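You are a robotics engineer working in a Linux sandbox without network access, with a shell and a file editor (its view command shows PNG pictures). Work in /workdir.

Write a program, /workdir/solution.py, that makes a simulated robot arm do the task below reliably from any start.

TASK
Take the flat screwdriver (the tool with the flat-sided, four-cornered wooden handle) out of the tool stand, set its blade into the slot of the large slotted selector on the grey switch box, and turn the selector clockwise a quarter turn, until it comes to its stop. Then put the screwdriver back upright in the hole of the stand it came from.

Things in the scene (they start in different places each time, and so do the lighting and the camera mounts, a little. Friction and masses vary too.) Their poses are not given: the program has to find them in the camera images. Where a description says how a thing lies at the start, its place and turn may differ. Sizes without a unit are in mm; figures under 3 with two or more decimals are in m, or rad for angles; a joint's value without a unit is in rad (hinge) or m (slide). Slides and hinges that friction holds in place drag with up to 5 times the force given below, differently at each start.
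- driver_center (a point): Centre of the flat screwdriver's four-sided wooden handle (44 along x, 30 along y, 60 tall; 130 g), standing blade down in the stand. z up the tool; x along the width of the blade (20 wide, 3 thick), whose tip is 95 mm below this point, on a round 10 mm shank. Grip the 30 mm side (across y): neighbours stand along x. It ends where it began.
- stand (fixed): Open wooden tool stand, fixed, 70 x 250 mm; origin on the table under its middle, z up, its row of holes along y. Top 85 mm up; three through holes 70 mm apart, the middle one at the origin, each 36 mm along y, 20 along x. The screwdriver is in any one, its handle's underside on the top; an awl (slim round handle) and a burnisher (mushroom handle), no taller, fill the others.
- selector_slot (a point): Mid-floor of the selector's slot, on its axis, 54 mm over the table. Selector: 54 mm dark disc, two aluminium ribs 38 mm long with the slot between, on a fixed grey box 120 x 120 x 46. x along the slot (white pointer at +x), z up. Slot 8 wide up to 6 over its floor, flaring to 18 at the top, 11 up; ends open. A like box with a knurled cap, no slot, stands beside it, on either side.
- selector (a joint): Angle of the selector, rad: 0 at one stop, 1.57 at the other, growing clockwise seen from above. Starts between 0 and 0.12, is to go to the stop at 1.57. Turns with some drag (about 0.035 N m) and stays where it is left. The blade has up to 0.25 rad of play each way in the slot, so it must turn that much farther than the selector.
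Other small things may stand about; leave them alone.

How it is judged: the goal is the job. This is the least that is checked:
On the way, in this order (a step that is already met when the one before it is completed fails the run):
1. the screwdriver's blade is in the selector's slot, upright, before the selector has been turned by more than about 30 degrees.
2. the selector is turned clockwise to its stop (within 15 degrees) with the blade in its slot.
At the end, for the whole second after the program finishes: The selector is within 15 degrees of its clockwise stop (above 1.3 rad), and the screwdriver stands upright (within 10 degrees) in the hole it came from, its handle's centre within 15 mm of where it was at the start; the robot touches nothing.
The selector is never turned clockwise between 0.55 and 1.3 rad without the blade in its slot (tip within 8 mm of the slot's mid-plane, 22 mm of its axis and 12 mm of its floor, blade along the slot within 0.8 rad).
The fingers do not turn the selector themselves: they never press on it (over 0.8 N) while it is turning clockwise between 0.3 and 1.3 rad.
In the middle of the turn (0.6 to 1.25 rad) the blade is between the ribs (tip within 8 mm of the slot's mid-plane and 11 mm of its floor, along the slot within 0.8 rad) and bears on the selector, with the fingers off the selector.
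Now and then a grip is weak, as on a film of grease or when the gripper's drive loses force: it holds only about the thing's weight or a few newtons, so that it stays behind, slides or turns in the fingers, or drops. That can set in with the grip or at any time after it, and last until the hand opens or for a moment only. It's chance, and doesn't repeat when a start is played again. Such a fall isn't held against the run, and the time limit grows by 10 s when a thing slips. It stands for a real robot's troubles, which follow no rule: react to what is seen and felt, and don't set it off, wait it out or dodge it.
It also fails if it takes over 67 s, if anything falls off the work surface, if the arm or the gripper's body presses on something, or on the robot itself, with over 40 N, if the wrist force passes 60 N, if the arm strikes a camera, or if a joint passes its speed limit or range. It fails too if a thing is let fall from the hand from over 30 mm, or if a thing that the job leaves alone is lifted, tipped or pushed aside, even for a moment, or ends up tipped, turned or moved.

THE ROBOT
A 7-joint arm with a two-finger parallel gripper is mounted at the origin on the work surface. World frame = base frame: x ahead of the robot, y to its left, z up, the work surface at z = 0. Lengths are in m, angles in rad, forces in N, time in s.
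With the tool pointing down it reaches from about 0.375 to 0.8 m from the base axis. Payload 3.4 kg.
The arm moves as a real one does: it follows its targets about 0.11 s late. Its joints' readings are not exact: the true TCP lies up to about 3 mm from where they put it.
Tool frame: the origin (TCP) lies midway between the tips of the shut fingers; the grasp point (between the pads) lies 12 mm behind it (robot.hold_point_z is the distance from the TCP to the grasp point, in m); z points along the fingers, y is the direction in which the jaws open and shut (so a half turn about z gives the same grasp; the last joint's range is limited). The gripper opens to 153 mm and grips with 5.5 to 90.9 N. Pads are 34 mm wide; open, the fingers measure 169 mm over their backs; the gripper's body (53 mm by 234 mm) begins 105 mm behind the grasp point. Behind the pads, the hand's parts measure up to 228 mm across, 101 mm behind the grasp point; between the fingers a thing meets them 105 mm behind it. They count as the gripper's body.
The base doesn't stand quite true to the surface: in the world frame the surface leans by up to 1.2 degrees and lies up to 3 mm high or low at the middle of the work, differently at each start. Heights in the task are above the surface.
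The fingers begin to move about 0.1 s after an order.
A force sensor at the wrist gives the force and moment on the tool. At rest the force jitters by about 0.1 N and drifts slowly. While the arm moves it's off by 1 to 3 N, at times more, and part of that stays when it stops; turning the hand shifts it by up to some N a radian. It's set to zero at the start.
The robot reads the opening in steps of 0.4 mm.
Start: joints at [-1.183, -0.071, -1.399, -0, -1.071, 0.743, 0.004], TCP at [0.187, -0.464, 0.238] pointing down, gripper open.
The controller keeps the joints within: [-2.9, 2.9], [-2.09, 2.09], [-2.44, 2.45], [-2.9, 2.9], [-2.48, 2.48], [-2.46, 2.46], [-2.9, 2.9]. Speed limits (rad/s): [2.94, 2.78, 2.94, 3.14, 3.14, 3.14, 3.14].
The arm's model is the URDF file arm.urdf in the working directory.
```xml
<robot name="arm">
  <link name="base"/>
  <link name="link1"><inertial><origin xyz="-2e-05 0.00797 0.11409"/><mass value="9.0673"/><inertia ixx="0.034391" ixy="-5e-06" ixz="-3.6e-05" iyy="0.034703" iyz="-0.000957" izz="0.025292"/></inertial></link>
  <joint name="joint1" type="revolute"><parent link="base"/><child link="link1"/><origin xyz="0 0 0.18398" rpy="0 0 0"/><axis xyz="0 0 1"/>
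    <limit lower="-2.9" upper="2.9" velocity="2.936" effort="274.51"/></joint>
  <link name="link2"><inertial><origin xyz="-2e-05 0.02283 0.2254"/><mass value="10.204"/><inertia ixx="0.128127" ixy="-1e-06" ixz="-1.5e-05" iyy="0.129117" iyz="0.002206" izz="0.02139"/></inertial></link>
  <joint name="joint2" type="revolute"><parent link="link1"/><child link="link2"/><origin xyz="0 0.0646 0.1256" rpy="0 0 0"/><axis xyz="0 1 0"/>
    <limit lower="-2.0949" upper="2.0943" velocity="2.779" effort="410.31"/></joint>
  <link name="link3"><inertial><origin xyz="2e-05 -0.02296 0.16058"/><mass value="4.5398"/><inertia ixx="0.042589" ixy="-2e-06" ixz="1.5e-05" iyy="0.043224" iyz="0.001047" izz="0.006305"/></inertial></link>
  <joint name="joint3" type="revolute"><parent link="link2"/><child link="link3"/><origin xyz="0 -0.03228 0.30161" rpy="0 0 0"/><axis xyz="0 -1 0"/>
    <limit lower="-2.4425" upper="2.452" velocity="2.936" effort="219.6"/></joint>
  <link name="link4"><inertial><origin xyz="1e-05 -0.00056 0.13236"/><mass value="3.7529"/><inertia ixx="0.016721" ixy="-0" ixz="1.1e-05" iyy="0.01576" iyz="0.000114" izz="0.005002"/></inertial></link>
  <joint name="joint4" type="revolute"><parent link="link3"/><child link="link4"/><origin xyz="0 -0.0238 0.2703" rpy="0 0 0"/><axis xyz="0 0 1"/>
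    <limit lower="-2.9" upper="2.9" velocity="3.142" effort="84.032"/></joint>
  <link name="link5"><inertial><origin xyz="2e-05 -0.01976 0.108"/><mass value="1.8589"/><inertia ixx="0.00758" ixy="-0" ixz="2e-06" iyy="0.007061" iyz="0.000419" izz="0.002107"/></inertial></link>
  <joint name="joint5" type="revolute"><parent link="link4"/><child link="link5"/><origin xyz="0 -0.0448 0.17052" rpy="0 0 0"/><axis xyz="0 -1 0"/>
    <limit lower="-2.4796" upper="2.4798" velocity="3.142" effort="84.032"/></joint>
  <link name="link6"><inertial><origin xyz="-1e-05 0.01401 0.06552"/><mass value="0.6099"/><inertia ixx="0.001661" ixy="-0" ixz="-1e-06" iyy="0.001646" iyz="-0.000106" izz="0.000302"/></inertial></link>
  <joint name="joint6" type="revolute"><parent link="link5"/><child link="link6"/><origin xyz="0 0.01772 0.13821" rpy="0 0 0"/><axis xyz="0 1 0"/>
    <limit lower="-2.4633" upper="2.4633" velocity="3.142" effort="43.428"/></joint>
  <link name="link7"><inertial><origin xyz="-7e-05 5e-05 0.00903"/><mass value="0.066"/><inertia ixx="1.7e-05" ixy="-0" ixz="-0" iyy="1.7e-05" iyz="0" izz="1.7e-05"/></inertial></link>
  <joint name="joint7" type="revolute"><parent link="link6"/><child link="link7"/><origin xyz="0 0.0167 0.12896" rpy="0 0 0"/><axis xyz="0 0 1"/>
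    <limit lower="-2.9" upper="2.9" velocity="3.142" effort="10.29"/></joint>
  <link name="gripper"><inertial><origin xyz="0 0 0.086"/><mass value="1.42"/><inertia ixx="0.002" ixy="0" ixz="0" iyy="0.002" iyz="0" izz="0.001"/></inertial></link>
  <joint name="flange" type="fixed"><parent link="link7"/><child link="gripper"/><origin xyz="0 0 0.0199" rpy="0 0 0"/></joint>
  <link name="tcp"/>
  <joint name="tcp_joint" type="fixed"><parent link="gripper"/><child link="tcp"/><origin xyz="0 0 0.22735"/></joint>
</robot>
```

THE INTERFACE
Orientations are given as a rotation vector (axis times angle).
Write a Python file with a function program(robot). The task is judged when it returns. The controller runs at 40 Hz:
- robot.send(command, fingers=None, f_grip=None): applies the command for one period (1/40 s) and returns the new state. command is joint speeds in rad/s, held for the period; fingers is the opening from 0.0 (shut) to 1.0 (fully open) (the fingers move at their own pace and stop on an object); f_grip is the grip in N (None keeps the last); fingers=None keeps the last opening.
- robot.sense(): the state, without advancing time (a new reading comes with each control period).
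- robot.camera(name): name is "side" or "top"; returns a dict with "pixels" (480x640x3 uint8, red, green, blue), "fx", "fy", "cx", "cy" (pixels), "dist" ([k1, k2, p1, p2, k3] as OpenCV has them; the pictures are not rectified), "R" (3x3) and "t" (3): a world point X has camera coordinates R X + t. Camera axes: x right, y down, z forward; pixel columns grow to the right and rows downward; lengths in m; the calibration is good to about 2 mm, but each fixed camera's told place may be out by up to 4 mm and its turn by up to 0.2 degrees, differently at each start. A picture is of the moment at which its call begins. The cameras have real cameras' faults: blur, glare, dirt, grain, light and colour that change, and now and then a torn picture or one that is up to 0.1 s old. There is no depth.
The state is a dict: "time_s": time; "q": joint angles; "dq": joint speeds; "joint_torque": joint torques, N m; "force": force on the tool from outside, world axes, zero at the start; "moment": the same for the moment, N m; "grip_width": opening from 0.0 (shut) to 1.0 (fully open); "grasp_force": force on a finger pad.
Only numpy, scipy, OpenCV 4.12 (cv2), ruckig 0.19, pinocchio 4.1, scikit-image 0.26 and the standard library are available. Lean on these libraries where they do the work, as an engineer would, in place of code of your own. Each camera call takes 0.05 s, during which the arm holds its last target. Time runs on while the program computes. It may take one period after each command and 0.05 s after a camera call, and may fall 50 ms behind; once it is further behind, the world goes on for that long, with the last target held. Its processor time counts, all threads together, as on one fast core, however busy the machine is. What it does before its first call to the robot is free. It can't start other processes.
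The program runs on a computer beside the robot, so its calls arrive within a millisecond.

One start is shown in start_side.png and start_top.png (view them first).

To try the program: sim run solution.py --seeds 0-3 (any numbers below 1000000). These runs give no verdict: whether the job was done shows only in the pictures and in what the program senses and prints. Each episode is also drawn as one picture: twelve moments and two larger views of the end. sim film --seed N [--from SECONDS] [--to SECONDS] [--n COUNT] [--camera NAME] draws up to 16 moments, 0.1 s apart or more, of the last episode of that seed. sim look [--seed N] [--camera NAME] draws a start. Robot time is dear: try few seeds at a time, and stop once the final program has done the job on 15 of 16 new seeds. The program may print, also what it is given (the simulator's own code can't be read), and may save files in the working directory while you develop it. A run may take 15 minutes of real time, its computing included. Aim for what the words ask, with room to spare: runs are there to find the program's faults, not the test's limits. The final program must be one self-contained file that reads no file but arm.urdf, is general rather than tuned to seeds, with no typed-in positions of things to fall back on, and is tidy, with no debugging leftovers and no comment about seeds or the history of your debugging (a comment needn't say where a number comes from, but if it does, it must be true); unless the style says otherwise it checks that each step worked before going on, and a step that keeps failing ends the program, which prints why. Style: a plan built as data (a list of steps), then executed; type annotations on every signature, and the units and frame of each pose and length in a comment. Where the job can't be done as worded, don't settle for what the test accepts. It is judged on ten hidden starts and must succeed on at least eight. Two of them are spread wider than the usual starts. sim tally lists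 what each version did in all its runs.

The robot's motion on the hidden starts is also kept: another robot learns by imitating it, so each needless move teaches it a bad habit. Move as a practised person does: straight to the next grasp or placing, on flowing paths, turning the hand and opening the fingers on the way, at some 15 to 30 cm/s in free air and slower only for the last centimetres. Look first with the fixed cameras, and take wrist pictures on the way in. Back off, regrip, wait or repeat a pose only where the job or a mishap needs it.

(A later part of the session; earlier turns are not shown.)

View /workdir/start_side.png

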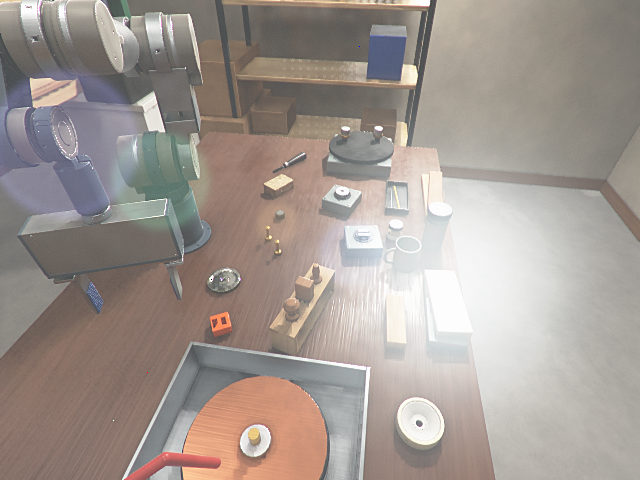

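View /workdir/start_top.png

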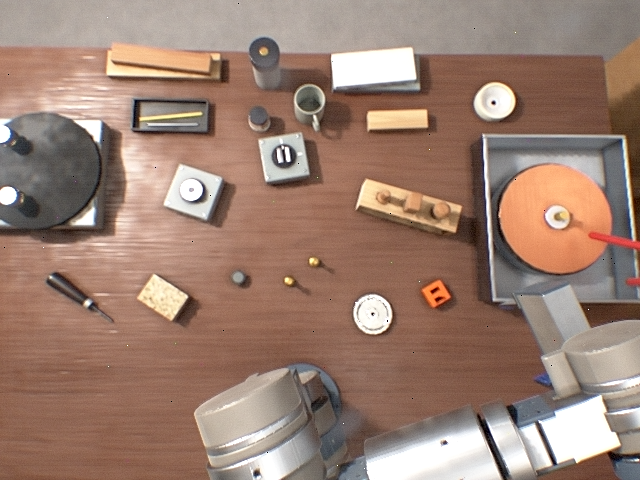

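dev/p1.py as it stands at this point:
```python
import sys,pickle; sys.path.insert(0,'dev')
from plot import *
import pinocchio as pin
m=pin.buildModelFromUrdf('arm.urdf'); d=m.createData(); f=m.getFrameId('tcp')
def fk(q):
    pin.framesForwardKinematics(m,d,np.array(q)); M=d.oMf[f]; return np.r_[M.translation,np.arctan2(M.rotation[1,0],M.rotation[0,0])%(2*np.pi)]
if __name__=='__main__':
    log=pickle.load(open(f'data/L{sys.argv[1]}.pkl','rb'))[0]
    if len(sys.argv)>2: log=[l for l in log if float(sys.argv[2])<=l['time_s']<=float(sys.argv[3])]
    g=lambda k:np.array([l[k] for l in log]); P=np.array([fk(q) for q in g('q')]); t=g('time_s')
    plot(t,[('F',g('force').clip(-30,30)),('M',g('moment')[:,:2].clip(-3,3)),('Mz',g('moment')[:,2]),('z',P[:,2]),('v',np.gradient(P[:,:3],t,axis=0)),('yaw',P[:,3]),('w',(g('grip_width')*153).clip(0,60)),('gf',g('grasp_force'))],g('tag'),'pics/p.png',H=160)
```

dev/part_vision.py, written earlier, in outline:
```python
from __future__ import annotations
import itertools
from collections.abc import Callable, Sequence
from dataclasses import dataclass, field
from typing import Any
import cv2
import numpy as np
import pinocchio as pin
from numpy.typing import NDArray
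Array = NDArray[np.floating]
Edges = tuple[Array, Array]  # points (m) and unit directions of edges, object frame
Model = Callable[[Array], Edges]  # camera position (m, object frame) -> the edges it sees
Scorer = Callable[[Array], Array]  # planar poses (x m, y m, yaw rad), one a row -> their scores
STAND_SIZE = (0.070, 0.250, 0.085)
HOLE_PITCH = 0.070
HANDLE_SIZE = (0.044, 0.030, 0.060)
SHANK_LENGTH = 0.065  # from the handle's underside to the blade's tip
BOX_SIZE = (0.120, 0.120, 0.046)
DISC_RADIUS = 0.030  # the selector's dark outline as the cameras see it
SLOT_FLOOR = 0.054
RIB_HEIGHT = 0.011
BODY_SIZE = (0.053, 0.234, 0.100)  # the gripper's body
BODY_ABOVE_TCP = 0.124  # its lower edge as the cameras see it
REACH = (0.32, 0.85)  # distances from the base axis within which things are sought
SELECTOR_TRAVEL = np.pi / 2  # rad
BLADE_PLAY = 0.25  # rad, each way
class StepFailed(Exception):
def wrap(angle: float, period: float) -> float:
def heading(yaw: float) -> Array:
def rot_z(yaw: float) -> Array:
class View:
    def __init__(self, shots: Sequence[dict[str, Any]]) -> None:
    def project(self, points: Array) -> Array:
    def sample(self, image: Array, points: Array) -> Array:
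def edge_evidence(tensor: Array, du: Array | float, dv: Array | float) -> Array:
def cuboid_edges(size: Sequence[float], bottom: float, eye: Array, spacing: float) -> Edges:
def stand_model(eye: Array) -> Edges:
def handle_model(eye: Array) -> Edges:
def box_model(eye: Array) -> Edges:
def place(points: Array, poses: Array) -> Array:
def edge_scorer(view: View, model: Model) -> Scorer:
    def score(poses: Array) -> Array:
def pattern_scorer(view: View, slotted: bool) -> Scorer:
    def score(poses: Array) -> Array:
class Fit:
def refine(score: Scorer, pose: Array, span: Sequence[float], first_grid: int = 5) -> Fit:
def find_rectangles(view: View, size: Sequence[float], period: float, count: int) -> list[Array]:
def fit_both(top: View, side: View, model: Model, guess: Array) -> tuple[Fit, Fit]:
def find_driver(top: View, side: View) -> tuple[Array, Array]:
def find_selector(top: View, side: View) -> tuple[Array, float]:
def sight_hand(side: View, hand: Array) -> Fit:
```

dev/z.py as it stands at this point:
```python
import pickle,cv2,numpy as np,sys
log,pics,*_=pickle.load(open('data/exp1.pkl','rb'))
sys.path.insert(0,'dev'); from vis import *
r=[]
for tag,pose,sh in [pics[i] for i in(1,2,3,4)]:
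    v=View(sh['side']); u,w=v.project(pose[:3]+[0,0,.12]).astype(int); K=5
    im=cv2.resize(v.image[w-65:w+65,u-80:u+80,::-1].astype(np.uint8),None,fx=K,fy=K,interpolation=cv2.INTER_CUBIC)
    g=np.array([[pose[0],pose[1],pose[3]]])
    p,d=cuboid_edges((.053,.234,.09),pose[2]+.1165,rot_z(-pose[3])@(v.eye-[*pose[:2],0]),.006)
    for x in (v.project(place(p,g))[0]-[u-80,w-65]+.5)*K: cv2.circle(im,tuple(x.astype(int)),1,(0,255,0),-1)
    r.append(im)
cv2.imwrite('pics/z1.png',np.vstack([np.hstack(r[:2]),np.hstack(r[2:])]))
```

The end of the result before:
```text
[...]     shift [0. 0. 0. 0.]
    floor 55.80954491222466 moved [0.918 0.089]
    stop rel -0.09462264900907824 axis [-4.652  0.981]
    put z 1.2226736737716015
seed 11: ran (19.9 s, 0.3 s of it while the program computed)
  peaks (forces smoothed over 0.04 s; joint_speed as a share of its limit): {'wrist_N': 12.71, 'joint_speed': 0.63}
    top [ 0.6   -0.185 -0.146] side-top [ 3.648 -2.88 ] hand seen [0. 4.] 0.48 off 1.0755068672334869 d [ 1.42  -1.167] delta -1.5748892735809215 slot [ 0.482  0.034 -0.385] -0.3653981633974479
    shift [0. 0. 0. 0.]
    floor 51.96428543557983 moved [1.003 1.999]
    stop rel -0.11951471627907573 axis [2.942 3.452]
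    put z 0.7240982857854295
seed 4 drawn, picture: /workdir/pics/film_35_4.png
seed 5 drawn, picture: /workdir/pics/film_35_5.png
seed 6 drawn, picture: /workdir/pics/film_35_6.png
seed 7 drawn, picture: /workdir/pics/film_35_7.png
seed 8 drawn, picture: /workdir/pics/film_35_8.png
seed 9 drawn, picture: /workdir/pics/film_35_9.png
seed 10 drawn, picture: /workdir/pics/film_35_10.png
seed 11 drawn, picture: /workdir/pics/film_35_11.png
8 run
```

```bash
cd /workdir; python dev/p1.py 5; cp pics/p.png pics/p5.png; python dev/p1.py 7 6 18
cat > dev/endv.py <<'E'
import sys,pickle; sys.path.insert(0,'dev')
from part_vision import *
A=[]
for s in sys.argv[1:]:
    log,pics,n=pickle.load(open(f'data/L{s}.pkl','rb'))
    col=[]
    for cam,P,h in(('top',[*n['slot'][:2],.06],25),('side',[*n['ht'][:2],.11],50)):
        c=[p[3] for p in pics if p[1]==cam]
        for cc in(c[:3],c[-1:]):
            v=View(cc); u,w=v.project(np.array(P)).astype(int)
            col.append(cv2.resize(v.image[w-h:w+h,u-h:u+h,::-1].astype(np.uint8),(200,200),interpolation=cv2.INTER_CUBIC))
    im=np.hstack(col); cv2.putText(im,s,(3,15),0,.6,(0,255,0),2); A.append(im)
if len(A)%2: A.append(0*A[0])
cv2.imwrite('pics/z1.png',np.vstack([np.hstack(A[i:i+2]) for i in range(0,len(A),2)]))
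E
python dev/endv.py 0 1 4 5 6 7 8 9 10 11
```

View /workdir/pics/p5.png

View /workdir/pics/p.png

View /workdir/pics/z1.png

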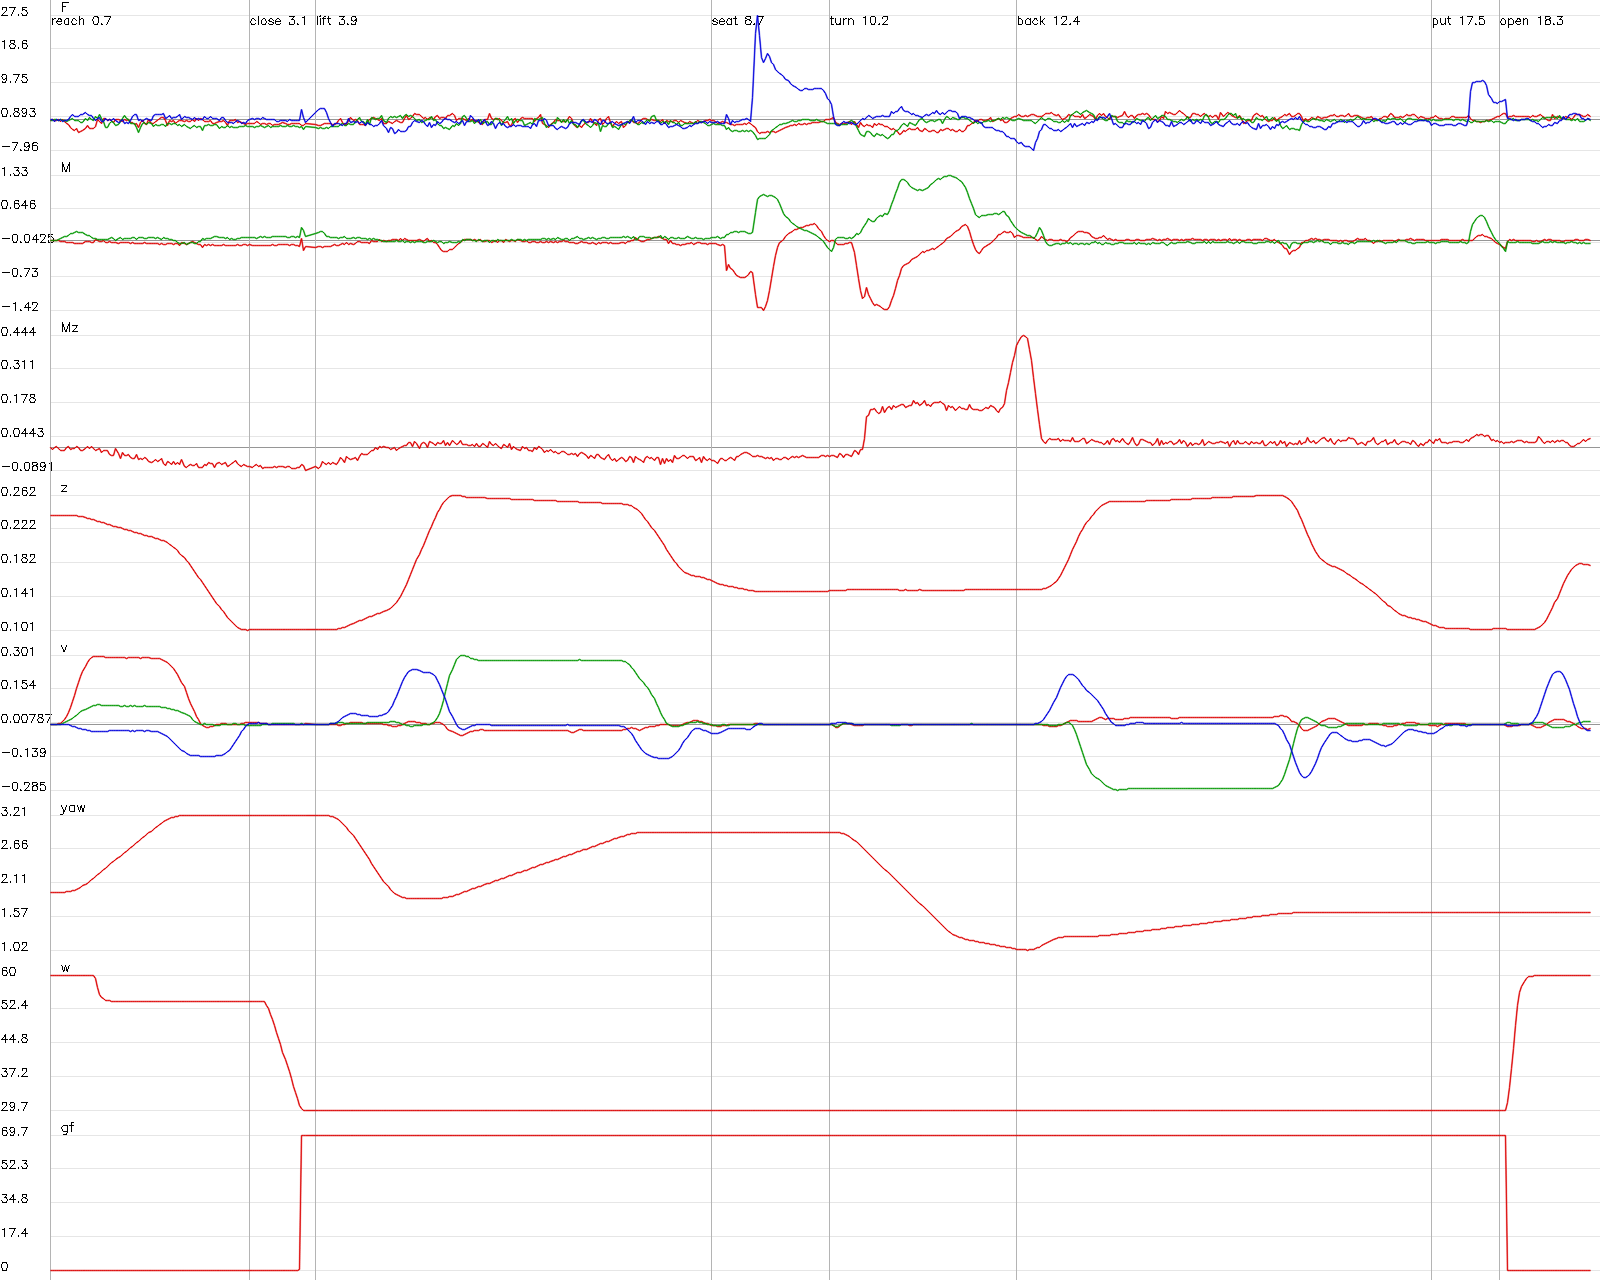

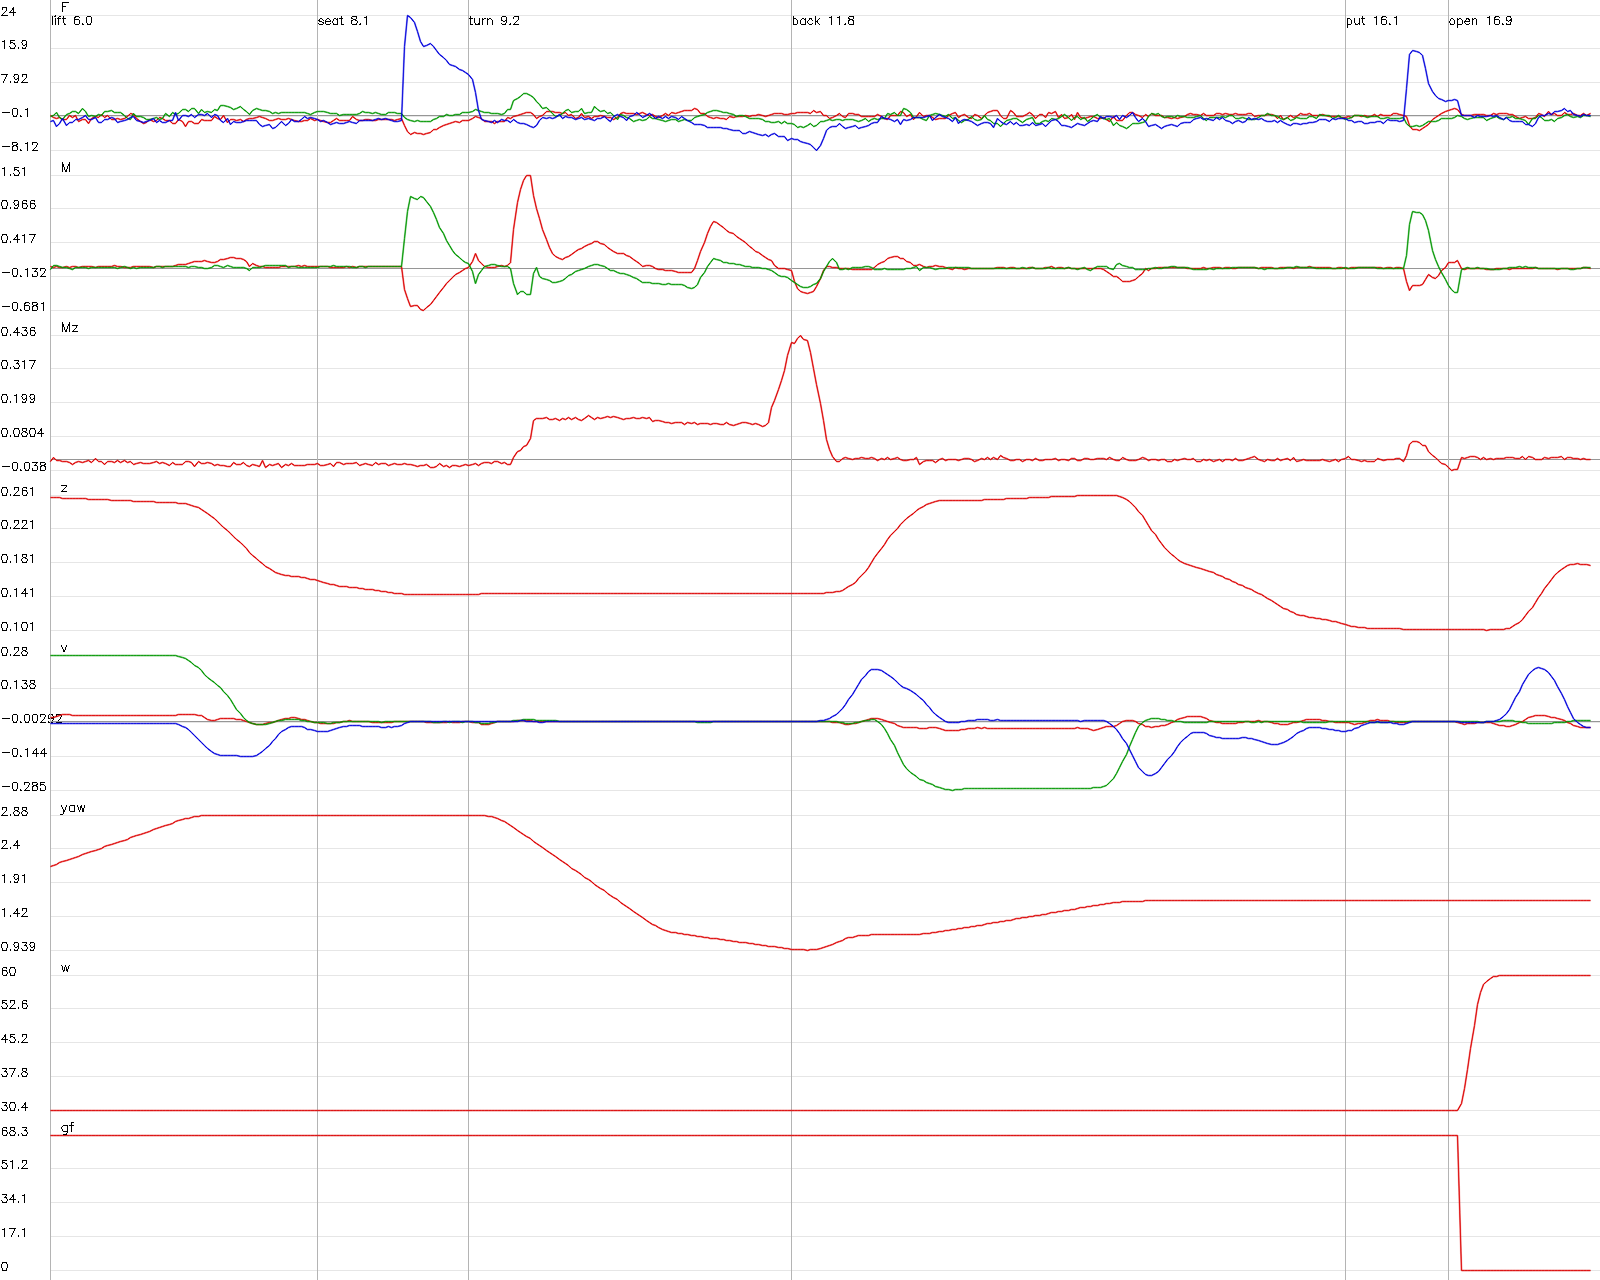

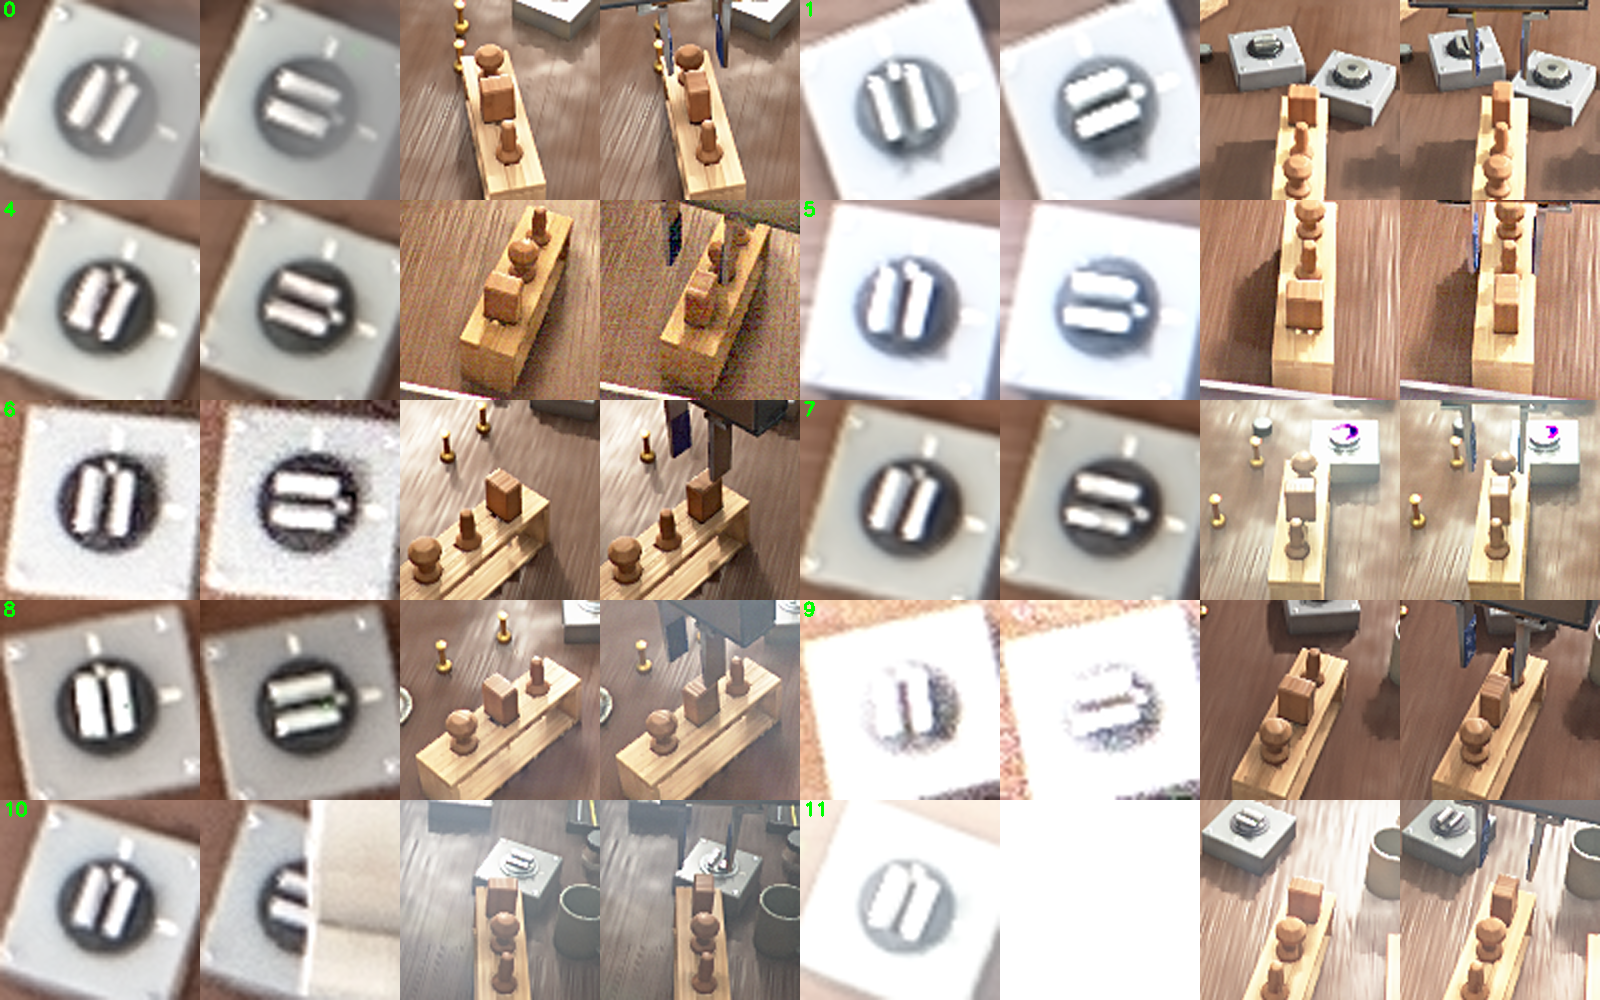

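```bash
cd /workdir; cat > dev/tri.py <<'E'
import sys,pickle; sys.path.insert(0,'dev')
from part_vision import *
from p1 import fk
np.set_printoptions(precision=1,suppress=True,linewidth=200)
def tri(top,side,a,b,z,w=(1,1)):
    A=np.zeros((3,3)); B=np.zeros(3)
    for v,p,k in((top,a,w[0]),(side,b,w[1])):
        P=np.append(p[:2],z); r=P-v.eye; r/=np.linalg.norm(r); M=k*(np.eye(3)-np.outer(r,r)); A+=M; B+=M@P
    return np.linalg.solve(A,B)
E=[]
for s in sys.argv[1:]:
    log,pics,n=pickle.load(open(f'data/L{s}.pkl','rb'))
    top=View([p[3] for p in pics if p[1]=='top'][:4]); side=View([p[3] for p in pics if p[1]=='side'][:4])
    T=[l for l in log if l['tag']=='turn']; P=np.array([fk(l['q']) for l in T]); M=np.array([l['moment'] for l in T])
    z=P[0,2]-n['grasp'][2]+.02
    m=P[:,3]<P[0,3]-.35; P=P[m]; M=M[m]-M[0]
    N=heading(P[:,3]+.25+np.pi/2).T; tip=P[:,:2]+n['delta']*heading(P[:,3]).T+np.c_[-M[:,1],M[:,0]]/.31/3000
    ax=np.linalg.lstsq(N,(N*tip).sum(1),rcond=None)[0]; true=np.append(ax,z)
    b,bs=fit_both(top,side,box_model,np.append(n['slot'][:2],n['zero']))
    H=tri(top,side,n['ht'],n['hs'],.06); S=tri(top,side,b.pose,bs.pose,.035)
    p0=np.append(n['slot'][:2]+n['hole']-n['ht'][:2],.054)
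    p1=S-H+np.append(n['hole'],.06+.019)
    p2=S+[0,0,.019]
    v=View([p[3] for p in pics if p[1]=='side' and p[0]=='close'])
    print(s,'old',(true-p0)*1e3,'rel',(true-p1)*1e3,'abs',(true-p2)*1e3,'H',(np.append(n['hole'],.06)-H)*1e3,'slot-box',(n['slot']-b.pose)[:2]*1e3, 'dist %.2f'%np.linalg.norm(S-H))
    E.append(np.r_[true-p0,true-p1,true-p2]*1e3)
print(np.mean(E,0),np.std(E,0),sep='\n')
E
python dev/tri.py 0 1 4 5 6 7 8 9 10 11
```

```text
0 old [-2.7 -2.   3.7] rel [-0.7 -2.6  2.7] abs [-2.1 -1.5  1.8] H [-1.4  1.1 -0.9] slot-box [-0.2 -1.5] dist 0.34
1 old [-1.3  0.9  1.3] rel [-1.3 -1.6  2.4] abs [-1.  -8.1 14.7] H [ 0.3 -6.5 12.4] slot-box [-0.3  0. ] dist 0.25
4 old [ 1.   2.2 -1.8] rel [ 0.6  1.7 -1.6] abs [ 2.7  3.1 -1.5] H [2.1 1.4 0.1] slot-box [-0.9 -0.5] dist 0.52
5 old [-9.7 -1.3 11.6] rel [-7.9  1.7 11.9] abs [-3.3  0.1  6.5] H [ 4.5 -1.6 -5.4] slot-box [-0.9 -0.7] dist 0.69
6 old [0.8 0.7 0.9] rel [-0.6  0.5  6.5] abs [0.3 1.2 1.5] H [ 0.9  0.7 -5. ] slot-box [ 0.3 -0.6] dist 0.38
7 old [-0.8  1.1  8.1] rel [-0.2  2.3 -0.7] abs [1.  3.1 1.1] H [1.3 0.8 1.8] slot-box [-0.9 -0.7] dist 0.48
8 old [-1.2  0.5 -1.3] rel [-2.1 -0.5  3.2] abs [-1.2  2.8  5. ] H [0.9 3.3 1.8] slot-box [-0.6 -0.4] dist 0.33
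9 old [ 0.8  4.4 -4.2] rel [0.5 3.6 0.1] abs [-0.3  3.1 -1.3] H [-0.9 -0.5 -1.3] slot-box [-0.3 -0.7] dist 0.57
10 old [-3.6  1.9  0.8] rel [-1.   2.7 -4. ] abs [ 0.5  3.  -5.7] H [ 1.5  0.3 -1.7] slot-box [-0.7 -0.4] dist 0.16
11 old [ 3.   3.6 -2.5] rel [ 2.7  3.2 -2.8] abs [3.5 2.4 0.9] H [ 0.9 -0.9  3.7] slot-box [-0.9  0.3] dist 0.25
[-1.4  1.2  1.7 -1.   1.1  1.8  0.   0.9  2.3]
[3.3 1.9 4.7 2.6 2.  4.5 2.  3.3 5.2]
```

```bash
cd /workdir; cat > dev/ba.py <<'E'
import sys,pickle,time; sys.path.insert(0,'dev')
from part_vision import *
import part_vision as pv
from p1 import fk
from scipy.optimize import least_squares
np.set_printoptions(precision=1,suppress=True,linewidth=200)
D=[]
for s in sys.argv[1:]:
    log,pics,n=pickle.load(open(f'data/L{s}.pkl','rb'))
    top=View([p[3] for p in pics if p[1]=='top'][:4]); side=View([p[3] for p in pics if p[1]=='side'][:4])
    T=[l for l in log if l['tag']=='turn']; P=np.array([fk(l['q']) for l in T]); M=np.array([l['moment'] for l in T])
    z=P[0,2]-n['grasp'][2]+.02
    m=P[:,3]<P[0,3]-.35; P=P[m]; M=M[m]-M[0]
    N=heading(P[:,3]+.25+np.pi/2).T; tip=P[:,:2]+n['delta']*heading(P[:,3]).T+np.c_[-M[:,1],M[:,0]]/.31/3000
    ax=np.linalg.lstsq(N,(N*tip).sum(1),rcond=None)[0]; true=np.append(ax,z)
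    b,bs=fit_both(top,side,box_model,np.append(n['slot'][:2],n['zero']))
    v=View([p[3] for p in pics if p[1]=='side' and p[0]=='close']); g=n['grasp']
    sc=[]
    for h in (.094,.097,.1,.103,.106):
        pv.BODY_SIZE=(.053,.234,h); sc.append(sight_hand(v,g).score*100)
    pv.BODY_SIZE=(.053,.234,.1); hand=sight_hand(v,g).pose
    print(s,np.array(sc))
    D.append((s,top,side,n,b.pose,bs.pose,hand,true))
def solve(top,side,n,b,bs,hand,half,bz,arm):
    g=n['grasp']; jaw=heading(g[3]+np.pi/2)
    obs=[(0,0,n['ht'],.07),(1,0,n['hs'],.06),(0,1,(n['slot']+b)/2,.05),(1,1,bs,.035)]
    V=(top,side)
    def pts(x):
        xy=np.array([n['ht'][:2],b[:2]])+x[:4].reshape(2,2)*.03
        z=x[4]*.0017+(xy-[.55,0])@x[5:7]*.008
        return np.c_[xy,z]
    def armerr(x,p): return x[19:22]*.001*arm+np.cross(x[22:25]*.0015*arm,p-[0,0,.2])
    def cam(x,k,p): 
        e=x[7+6*k:13+6*k]; return V[k].project(p+e[:3]*.002+np.cross(e[3:]*.0016,p-V[k].eye))-half
    def res(x):
        P=pts(x); r=[x]
        for k,o,p,h in obs: r.append((cam(x,k,P[o]+[0,0,h])-V[k].project(np.append(p[:2],h)))/(.35,.4)[k])
        c=g[:3]+[0,0,.174]
        r.append((cam(x,1,c+[0,0,bz]+armerr(x,c))-side.project(np.append(hand[:2],c[2])))/.5)
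        r.append([(jaw@((P[0]-armerr(x,P[0]))[:2]-g[:2])-n['off'])/.0008])
        return np.concatenate(r)
    x=least_squares(res,np.zeros(25),method='lm').x; P=pts(x); P=P-[armerr(x,p) for p in P]
    return P,np.sum(res(x)**2)
for half,bz,arm in((0,0,1),(.5,0,1),(.5,-.002,1),(.5,.002,1),(.5,0,1.5)):
    E=[];t=time.time()
    for s,top,side,n,b,bs,hand,true in D:
        P,c=solve(top,side,n,b,bs,hand,half,bz,arm)
        E.append(np.r_[(true-(P[1]+[0,0,.054-P[0,2]]))*1e3,(P[0,:2]-n['hole'])*1e3,P[0,2]*1e3,c])
    print(half,bz,arm,np.mean(E,0),np.std(E,0),(time.time()-t)/len(D))
    if (half,bz,arm)==(.5,0,1): print(np.array(E))
E
python dev/ba.py 0 1 4 5 6 7 8 9 10 11
```

```text
0 [35.4 37.3 38.5 38.6 37.7]
1 [49.5 49.7 50.9 51.5 50.8]
4 [41.6 43.3 44.2 44.2 42.9]
5 [46.5 47.2 47.7 48.3 48. ]
6 [42.  44.2 45.6 45.5 42. ]
7 [42.9 42.5 42.9 42.9 42. ]
8 [46.6 49.5 53.1 53.4 49.8]
9 [42.3 42.1 42.9 43.4 43.2]
10 [44.4 44.7 45.  45.  44.1]
11 [46.8 47.2 48.4 48.6 48.8]
0 0 1 [-1.1  1.5  1.8 -0.1 -0.4 -1.1  6.5] [2.5 1.9 4.7 0.7 0.2 1.9 2.6] 0.028916358947753906
0.5 0 1 [-1.3  1.7  2.1  0.  -0.6 -1.1  6.7] [2.5 1.8 4.9 0.7 0.2 2.  2.7] 0.02840738296508789
[[-1.6 -1.5  3.   0.  -0.8 -0.9  3.3]
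 [-2.   0.8  2.1  0.1 -0.7 -2.4 11.9]
 [ 0.9  2.5 -2.   0.  -0.5 -1.6  2.9]
 [-7.2 -0.8 15.1 -1.  -0.2  3.6 10.1]
 [-0.7  1.1  4.   0.5 -0.2  0.9  6.9]
 [-0.5  1.3  3.1  0.1 -0.6 -3.7  5.7]
 [-2.9  2.1 -0.1  1.4 -1.  -1.   7.7]
 [-0.7  4.8 -1.1  0.7 -0.6 -0.5  4.7]
 [-0.8  2.2 -0.  -1.3 -0.7 -2.3  8. ]
 [ 2.9  4.2 -3.1 -0.1 -0.5 -3.   5.4]]
0.5 -0.002 1 [-1.3  1.8  1.9  0.1 -0.7 -2.1  8.4] [2.5 1.9 4.8 0.9 0.3 2.  2.6] 0.028249645233154298
0.5 0.002 1 [-1.2  1.6  2.3 -0.  -0.4 -0.1  6. ] [2.5 1.8 4.9 0.6 0.2 2.  3.2] 0.02762167453765869
0.5 0 1.5 [-1.2  1.6  2.1 -0.  -0.5 -1.3  6.1] [2.6 1.8 4.9 0.7 0.2 2.2 2.7] 0.027500438690185546
```

```bash
cd /workdir; cat > dev/t4.py <<'E'
import sys,pickle,time; sys.path.insert(0,'dev')
from part_vision import *
np.set_printoptions(precision=0,suppress=True,linewidth=250)
ys=np.arange(-.036,.0361,.003); print(ys*1e3)
ims=[]
for s in sys.argv[1:]:
    log,pics,n=pickle.load(open(f'data/L{s}.pkl','rb'))
    top=View([p[3] for p in pics if p[1]=='top'][:4]); side=View([p[3] for p in pics if p[1]=='side'][:4])
    b,bs=fit_both(top,side,box_model,np.append(n['slot'][:2],n['zero']))
    sc=edge_scorer(side,box_model)
    F=[refine(sc,b.pose+[0,y,0],(.012,0,0),9) for y in ys]
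    print(s,np.array([f.score*100 for f in F]),(bs.pose-b.pose)*1e3)
    K=10;u,w=side.project(np.append(b.pose[:2],.03)).astype(int)
    im=cv2.resize(side.image[w-25:w+25,u-26:u+27,::-1].astype(np.uint8),None,fx=K,fy=K,interpolation=cv2.INTER_CUBIC)
    p,_=box_model(rot_z(-bs.pose[2])@(side.eye-[*bs.pose[:2],0]))
    for x in (side.project(place(p,bs.pose[None]))[0]-[u-26,w-25]+.5)*K: cv2.circle(im,tuple(x.astype(int)),2,(0,255,0),-1)
    ims.append(im)
cv2.imwrite('pics/z1.png',np.vstack([np.hstack(ims[:3]),np.hstack(ims[3:6])]))
E
python dev/t4.py 5 6 7 0 1 4 8 9 10 11
```

View /workdir/pics/z1.png

```text
[-36. -33. -30. -27. -24. -21. -18. -15. -12.  -9.  -6.  -3.   0.   3.   6.   9.  12.  15.  18.  21.  24.  27.  30.  33.  36.]
5 [20. 21. 21. 21. 21. 21. 22. 23. 26. 29. 32. 36. 39. 41. 41. 40. 37. 34. 32. 30. 28. 27. 26. 25. 23.] [-4.  6.  0.]
6 [19. 21. 23. 23. 22. 21. 21. 22. 24. 28. 33. 37. 39. 39. 38. 37. 34. 29. 24. 24. 26. 25. 24. 23. 20.] [4. 1. 0.]
7 [14. 14. 14. 16. 16. 17. 18. 18. 20. 22. 24. 28. 31. 34. 36. 36. 35. 32. 30. 26. 24. 22. 21. 20. 20.] [-5.  8.  0.]
0 [10. 13. 14. 13. 13. 15. 17. 19. 24. 29. 33. 37. 38. 36. 32. 27. 22. 18. 16. 16. 16. 14. 12. 11. 12.] [-8. -1.  0.]
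1 [19. 19. 23. 27. 33. 39. 44. 45. 44. 41. 38. 33. 30. 28. 27. 27. 27. 25. 23. 22. 20. 19. 20. 20. 21.] [  6. -15.   0.]
4 [15. 17. 18. 17. 17. 17. 19. 21. 27. 34. 39. 42. 42. 41. 38. 32. 25. 19. 19. 21. 21. 20. 18. 15. 15.] [-2. -1.  0.]
8 [25. 24. 24. 25. 27. 29. 32. 38. 42. 45. 44. 43. 40. 35. 32. 30. 30. 29. 29. 28. 25. 23. 21. 21. 23.] [-1. -9.  0.]
9 [23. 24. 25. 25. 25. 28. 32. 38. 43. 45. 44. 42. 39. 35. 30. 29. 26. 27. 26. 26. 25. 23. 20. 17. 16.] [-8. -8.  0.]
10 [ 9. 10. 10. 11. 11. 11. 11. 13. 16. 17. 19. 21. 24. 27. 29. 29. 27. 22. 17. 15. 15. 15. 16. 17. 16.] [-4.  6.  0.]
11 [20. 22. 22. 21. 22. 23. 24. 27. 28. 34. 38. 38. 38. 35. 30. 23. 18. 19. 20. 19. 18. 15. 15. 13. 13.] [ 3. -3.  0.]
```

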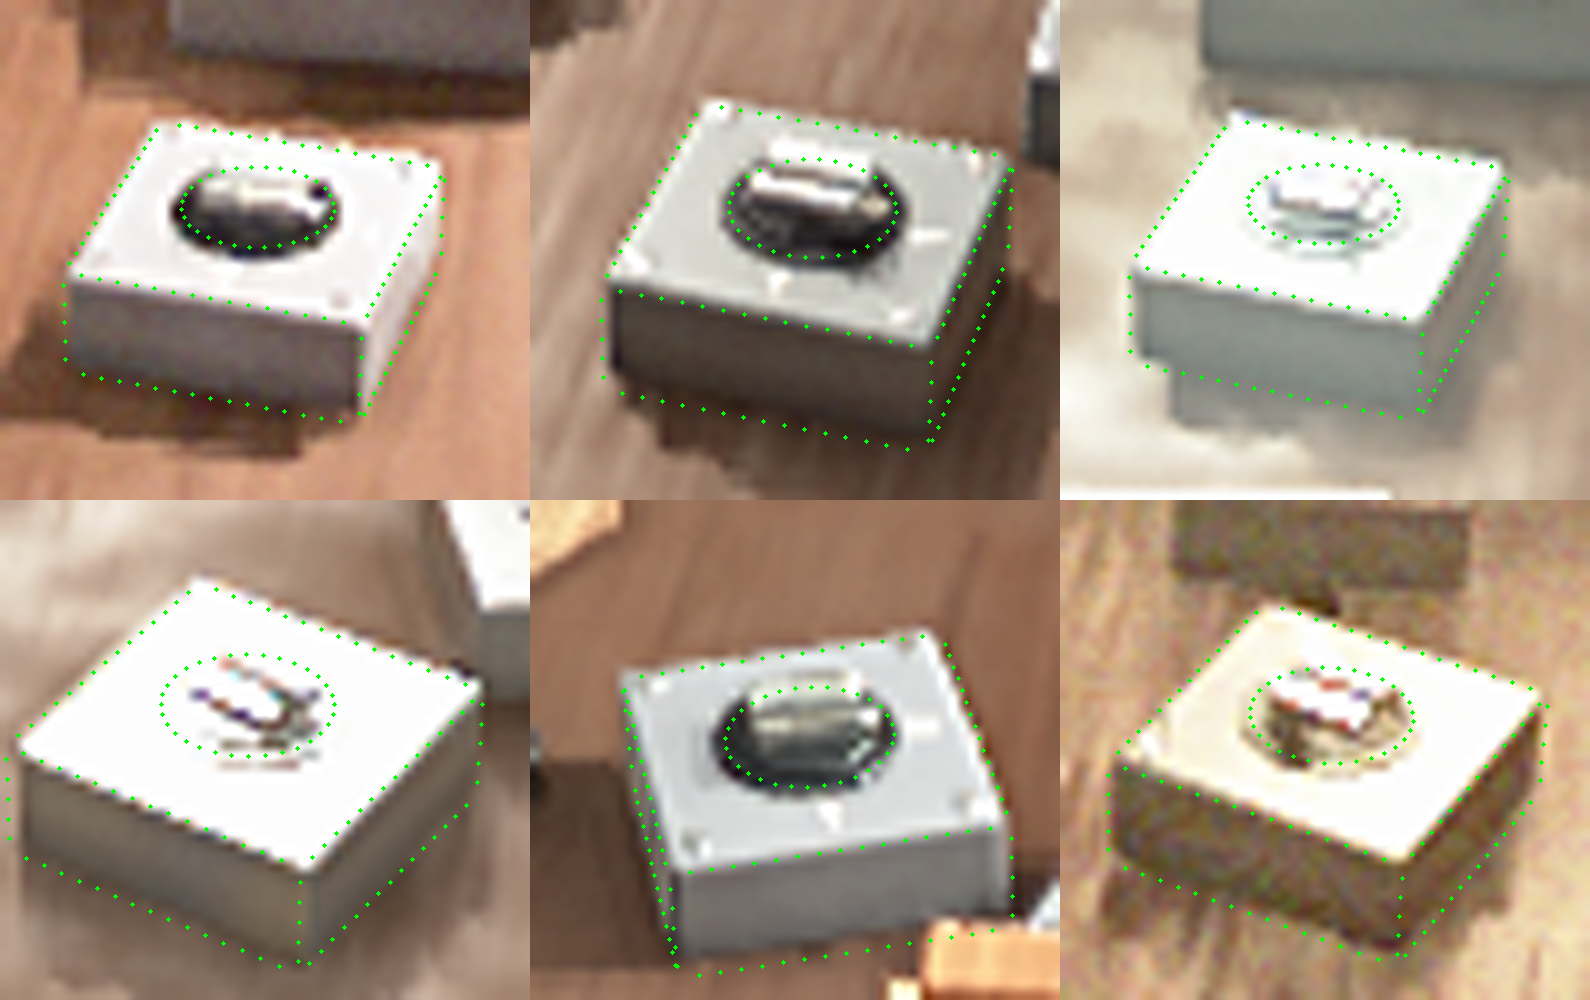

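```bash
cd /workdir; cat > dev/tr.py <<'E'
import sys,pickle; sys.path.insert(0,'dev')
from p1 import *
np.set_printoptions(precision=2,suppress=True,linewidth=250)
log,pics,n=pickle.load(open(f'data/L{sys.argv[1]}.pkl','rb'))
for l in [l for l in log if float(sys.argv[2])<=l['time_s']<=float(sys.argv[3])][::int(sys.argv[4])]:
    p=fk(l['q']); print(l['tag'],'%.2f'%l['time_s'],p*[1e3,1e3,1e3,1],l['force'],l['moment'],'%.1f %.1f'%(l['grip_width']*153,l['grasp_force']))
E
python dev/tr.py 5 8.6 9.5 1;python dev/tr.py 5 9.5 12.6 4
```

```text
lift 8.62 [503.21 331.66 163.9    2.92] [-0.72 -0.53 -0.84] [-0.06  0.04 -0.06] 29.7 69.6
lift 8.64 [503.44 331.79 163.33   2.92] [-0.45 -0.87 -0.59] [-0.07  0.03 -0.04] 29.7 69.6
lift 8.67 [503.62 331.9  162.65   2.92] [-0.11 -1.   -0.6 ] [-0.06  0.04 -0.05] 29.7 69.6
lift 8.69 [503.66 331.95 161.88   2.92] [-0.27 -1.59 -1.01] [-0.07  0.04 -0.05] 29.7 69.6
lift 8.72 [503.69 331.95 161.     2.92] [ 0.04 -1.45 -0.51] [-0.06  0.04 -0.05] 29.7 69.6
seat 8.74 [503.61 331.9  160.04   2.92] [-0.27 -1.23 -0.84] [-0.06  0.06 -0.05] 29.7 69.6
seat 8.77 [503.5  331.84 159.01   2.92] [-0.21 -0.89 -0.81] [-0.07  0.05 -0.05] 29.7 69.6
seat 8.79 [503.35 331.74 157.99   2.92] [-0.43 -1.21 -0.7 ] [-0.07  0.07 -0.05] 29.7 69.6
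seat 8.82 [503.14 331.6  156.97   2.92] [-0.99 -1.15 -0.57] [-0.08  0.08 -0.06] 29.7 69.6
seat 8.84 [502.93 331.46 156.02   2.92] [-0.68 -1.15 -0.93] [-0.09  0.05 -0.04] 29.7 69.6
seat 8.87 [502.77 331.39 155.2    2.92] [-0.52 -1.51 -1.11] [-0.09  0.06 -0.04] 29.7 69.6
seat 8.89 [502.64 331.31 154.48   2.92] [-0.66 -1.48 -0.88] [-0.09  0.06 -0.05] 29.7 69.6
seat 8.92 [502.54 331.25 153.88   2.92] [-0.81 -2.7   1.35] [-0.62  0.13 -0.05] 29.7 69.5
seat 8.94 [502.47 331.11 153.4    2.92] [-0.98 -2.05  0.25] [-0.49  0.13 -0.04] 29.7 69.5
seat 8.97 [502.43 331.02 152.92   2.92] [-1.15 -2.95 -1.19] [-0.57  0.16 -0.04] 29.7 69.5
seat 8.99 [502.46 330.98 152.52   2.93] [-1.25 -3.08 -0.12] [-0.59  0.16 -0.04] 29.7 69.5
seat 9.02 [502.48 330.97 152.08   2.93] [-1.52 -2.9  -0.82] [-0.65  0.18 -0.05] 29.7 69.5
seat 9.04 [502.49 330.99 151.69   2.93] [-1.34 -2.9  -0.45] [-0.72  0.18 -0.04] 29.7 69.5
seat 9.07 [502.48 330.99 151.23   2.93] [-1.31 -3.17 -0.48] [-0.74  0.17 -0.03] 29.7 69.5
seat 9.09 [502.46 330.98 150.77   2.93] [-1.36 -3.   -0.22] [-0.76  0.18 -0.03] 29.7 69.5
seat 9.12 [502.47 330.97 150.3    2.93] [-1.18 -2.72  0.12] [-0.75  0.18 -0.02] 29.7 69.5
seat 9.14 [502.46 330.97 149.82   2.93] [-1.01 -3.2  -0.02] [-0.75  0.17 -0.02] 29.7 69.5
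seat 9.17 [502.45 330.97 149.32   2.93] [-1.19 -2.74  0.4 ] [-0.73  0.16 -0.02] 29.7 69.5
seat 9.19 [502.43 330.95 148.78   2.93] [-0.83 -3.01 -0.05] [-0.69  0.14 -0.02] 29.7 69.5
seat 9.22 [502.41 330.94 148.24   2.93] [-1.09 -2.83 -0.56] [-0.64  0.15 -0.03] 29.7 69.5
seat 9.24 [502.39 330.92 147.72   2.93] [-1.44 -3.1   5.77] [-0.66  0.16 -0.04] 29.7 69.5
seat 9.27 [502.47 330.98 147.49   2.93] [-2.1  -4.08 22.53] [-1.11  0.58 -0.03] 29.7 69.5
seat 9.29 [502.53 330.98 147.4    2.93] [-3.02 -5.17 27.45] [-1.37  0.84 -0.03] 29.7 69.5
seat 9.32 [502.55 330.99 147.47   2.93] [-3.54 -4.94 22.01] [-1.36  0.9  -0.04] 29.7 69.5
seat 9.34 [502.56 331.   147.56   2.93] [-3.36 -5.   16.4 ] [-1.37  0.92 -0.04] 29.7 69.5
seat 9.37 [502.55 331.   147.58   2.93] [-3.32 -5.06 14.97] [-1.42  0.94 -0.04] 29.7 69.5
seat 9.39 [502.52 330.97 147.57   2.93] [-3.3  -5.05 16.04] [-1.34  0.91 -0.04] 29.7 69.5
seat 9.42 [502.53 330.94 147.57   2.93] [-3.02 -4.4  17.23] [-1.22  0.9  -0.04] 29.7 69.5
seat 9.44 [502.5  330.89 147.56   2.93] [-3.39 -3.91 16.62] [-1.02  0.91 -0.04] 29.7 69.5
seat 9.47 [502.47 330.83 147.57   2.93] [-3.23 -2.93 14.96] [-0.78  0.91 -0.04] 29.7 69.5
seat 9.49 [502.44 330.77 147.6    2.93] [-3.22 -2.67 14.34] [-0.53  0.89 -0.05] 29.7 69.5
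seat 9.52 [502.42 330.72 147.6    2.93] [-3.3  -2.07 13.25] [-0.31  0.88 -0.05] 29.7 69.6
seat 9.62 [502.24 330.59 147.64   2.93] [-2.39 -1.11 11.34] [ 0.02  0.55 -0.04] 29.7 69.6
seat 9.72 [502.14 330.54 147.66   2.93] [-1.47 -0.28  9.01] [ 0.19  0.35 -0.04] 29.7 69.6
seat 9.82 [502.1  330.53 147.71   2.93] [-1.35 -0.24  7.58] [ 0.26  0.24 -0.04] 29.7 69.6
seat 9.92 [502.07 330.51 147.68   2.93] [-1.07  0.01  7.98] [ 0.31  0.17 -0.04] 29.7 69.6
seat 10.02 [502.06 330.52 147.68   2.93] [-0.77 -0.04  8.08] [ 0.31  0.1  -0.04] 29.7 69.6
seat 10.12 [502.   330.57 147.7    2.93] [ 0.01 -0.83  6.87] [ 0.04 -0.08 -0.03] 29.7 69.6
turn 10.22 [501.9  330.56 147.83   2.93] [ 0.45 -0.93  0.96] [ 0.   -0.13 -0.03] 29.7 69.6
turn 10.32 [500.79 329.85 148.49   2.91] [-0.94 -1.26 -0.98] [-0.09  0.05 -0.03] 29.7 69.6
turn 10.42 [500.98 330.07 149.12   2.85] [-0.6  -0.47 -0.97] [-0.03  0.06 -0.03] 29.7 69.6
turn 10.52 [500.73 330.17 149.25   2.74] [-1.96 -2.78 -0.66] [-0.78  0.13 -0.03] 29.7 69.5
turn 10.62 [500.33 329.98 149.01   2.62] [-1.39 -2.98  0.57] [-0.97  0.37  0.12] 29.7 69.5
turn 10.72 [500.25 329.88 149.     2.49] [-1.11 -4.47  0.54] [-1.34  0.39  0.15] 29.7 69.5
turn 10.82 [500.11 329.71 148.99   2.36] [-1.27 -3.99  1.05] [-1.38  0.48  0.16] 29.7 69.5
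turn 10.92 [500.03 329.51 148.96   2.23] [-2.69 -3.83  2.1 ] [-1.23  0.73  0.15] 29.7 69.5
turn 11.02 [499.99 329.14 148.9    2.1 ] [-3.84 -2.42  3.01] [-0.71  1.18  0.16] 29.7 69.5
turn 11.12 [499.81 328.91 148.88   1.97] [-2.67 -1.78  2.21] [-0.48  1.18  0.16] 29.7 69.5
turn 11.22 [499.5  328.78 148.9    1.84] [-2.46 -1.48  1.05] [-0.34  1.03  0.17] 29.7 69.5
turn 11.32 [499.27 328.66 148.9    1.71] [-2.33 -0.37  1.14] [-0.26  1.03  0.19] 29.7 69.5
turn 11.42 [499.02 328.59 148.87   1.58] [-2.77 -0.14  1.89] [-0.16  1.16  0.17] 29.7 69.5
turn 11.52 [498.79 328.56 148.88   1.45] [-2.66 -0.08  1.46] [-0.09  1.25  0.18] 29.7 69.5
turn 11.62 [498.52 328.55 148.89   1.33] [-2.43  0.48  2.38] [0.05 1.32 0.17] 29.7 69.5
turn 11.72 [498.3  328.49 148.88   1.24] [-3.07 -0.02  1.69] [0.2  1.26 0.15] 29.7 69.5
turn 11.82 [498.11 328.44 148.91   1.2 ] [-2.59  0.42  0.76] [0.33 1.07 0.15] 29.7 69.5
turn 11.92 [497.91 328.55 148.91   1.17] [-0.65 -0.93  0.01] [-0.07  0.64  0.15] 29.7 69.5
turn 12.02 [497.76 328.59 148.94   1.14] [-0.03 -0.99 -0.81] [-0.21  0.5   0.15] 29.7 69.5
turn 12.12 [497.7  328.52 148.98   1.12] [ 0.55 -0.56 -2.06] [-0.07  0.52  0.17] 29.7 69.5
turn 12.22 [497.58 328.49 148.99   1.09] [ 0.3   0.24 -2.83] [0.11 0.53 0.14] 29.7 69.5
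turn 12.32 [497.55 328.49 149.05   1.07] [-0.76  0.44 -4.35] [0.17 0.51 0.23] 29.7 69.5
turn 12.42 [497.54 328.47 149.04   1.04] [ 0.89 -0.16 -5.  ] [0.07 0.29 0.36] 29.7 69.6
back 12.52 [497.54 328.46 149.06   1.02] [ 0.77 -0.22 -6.74] [0.07 0.14 0.44] 29.7 69.6
```

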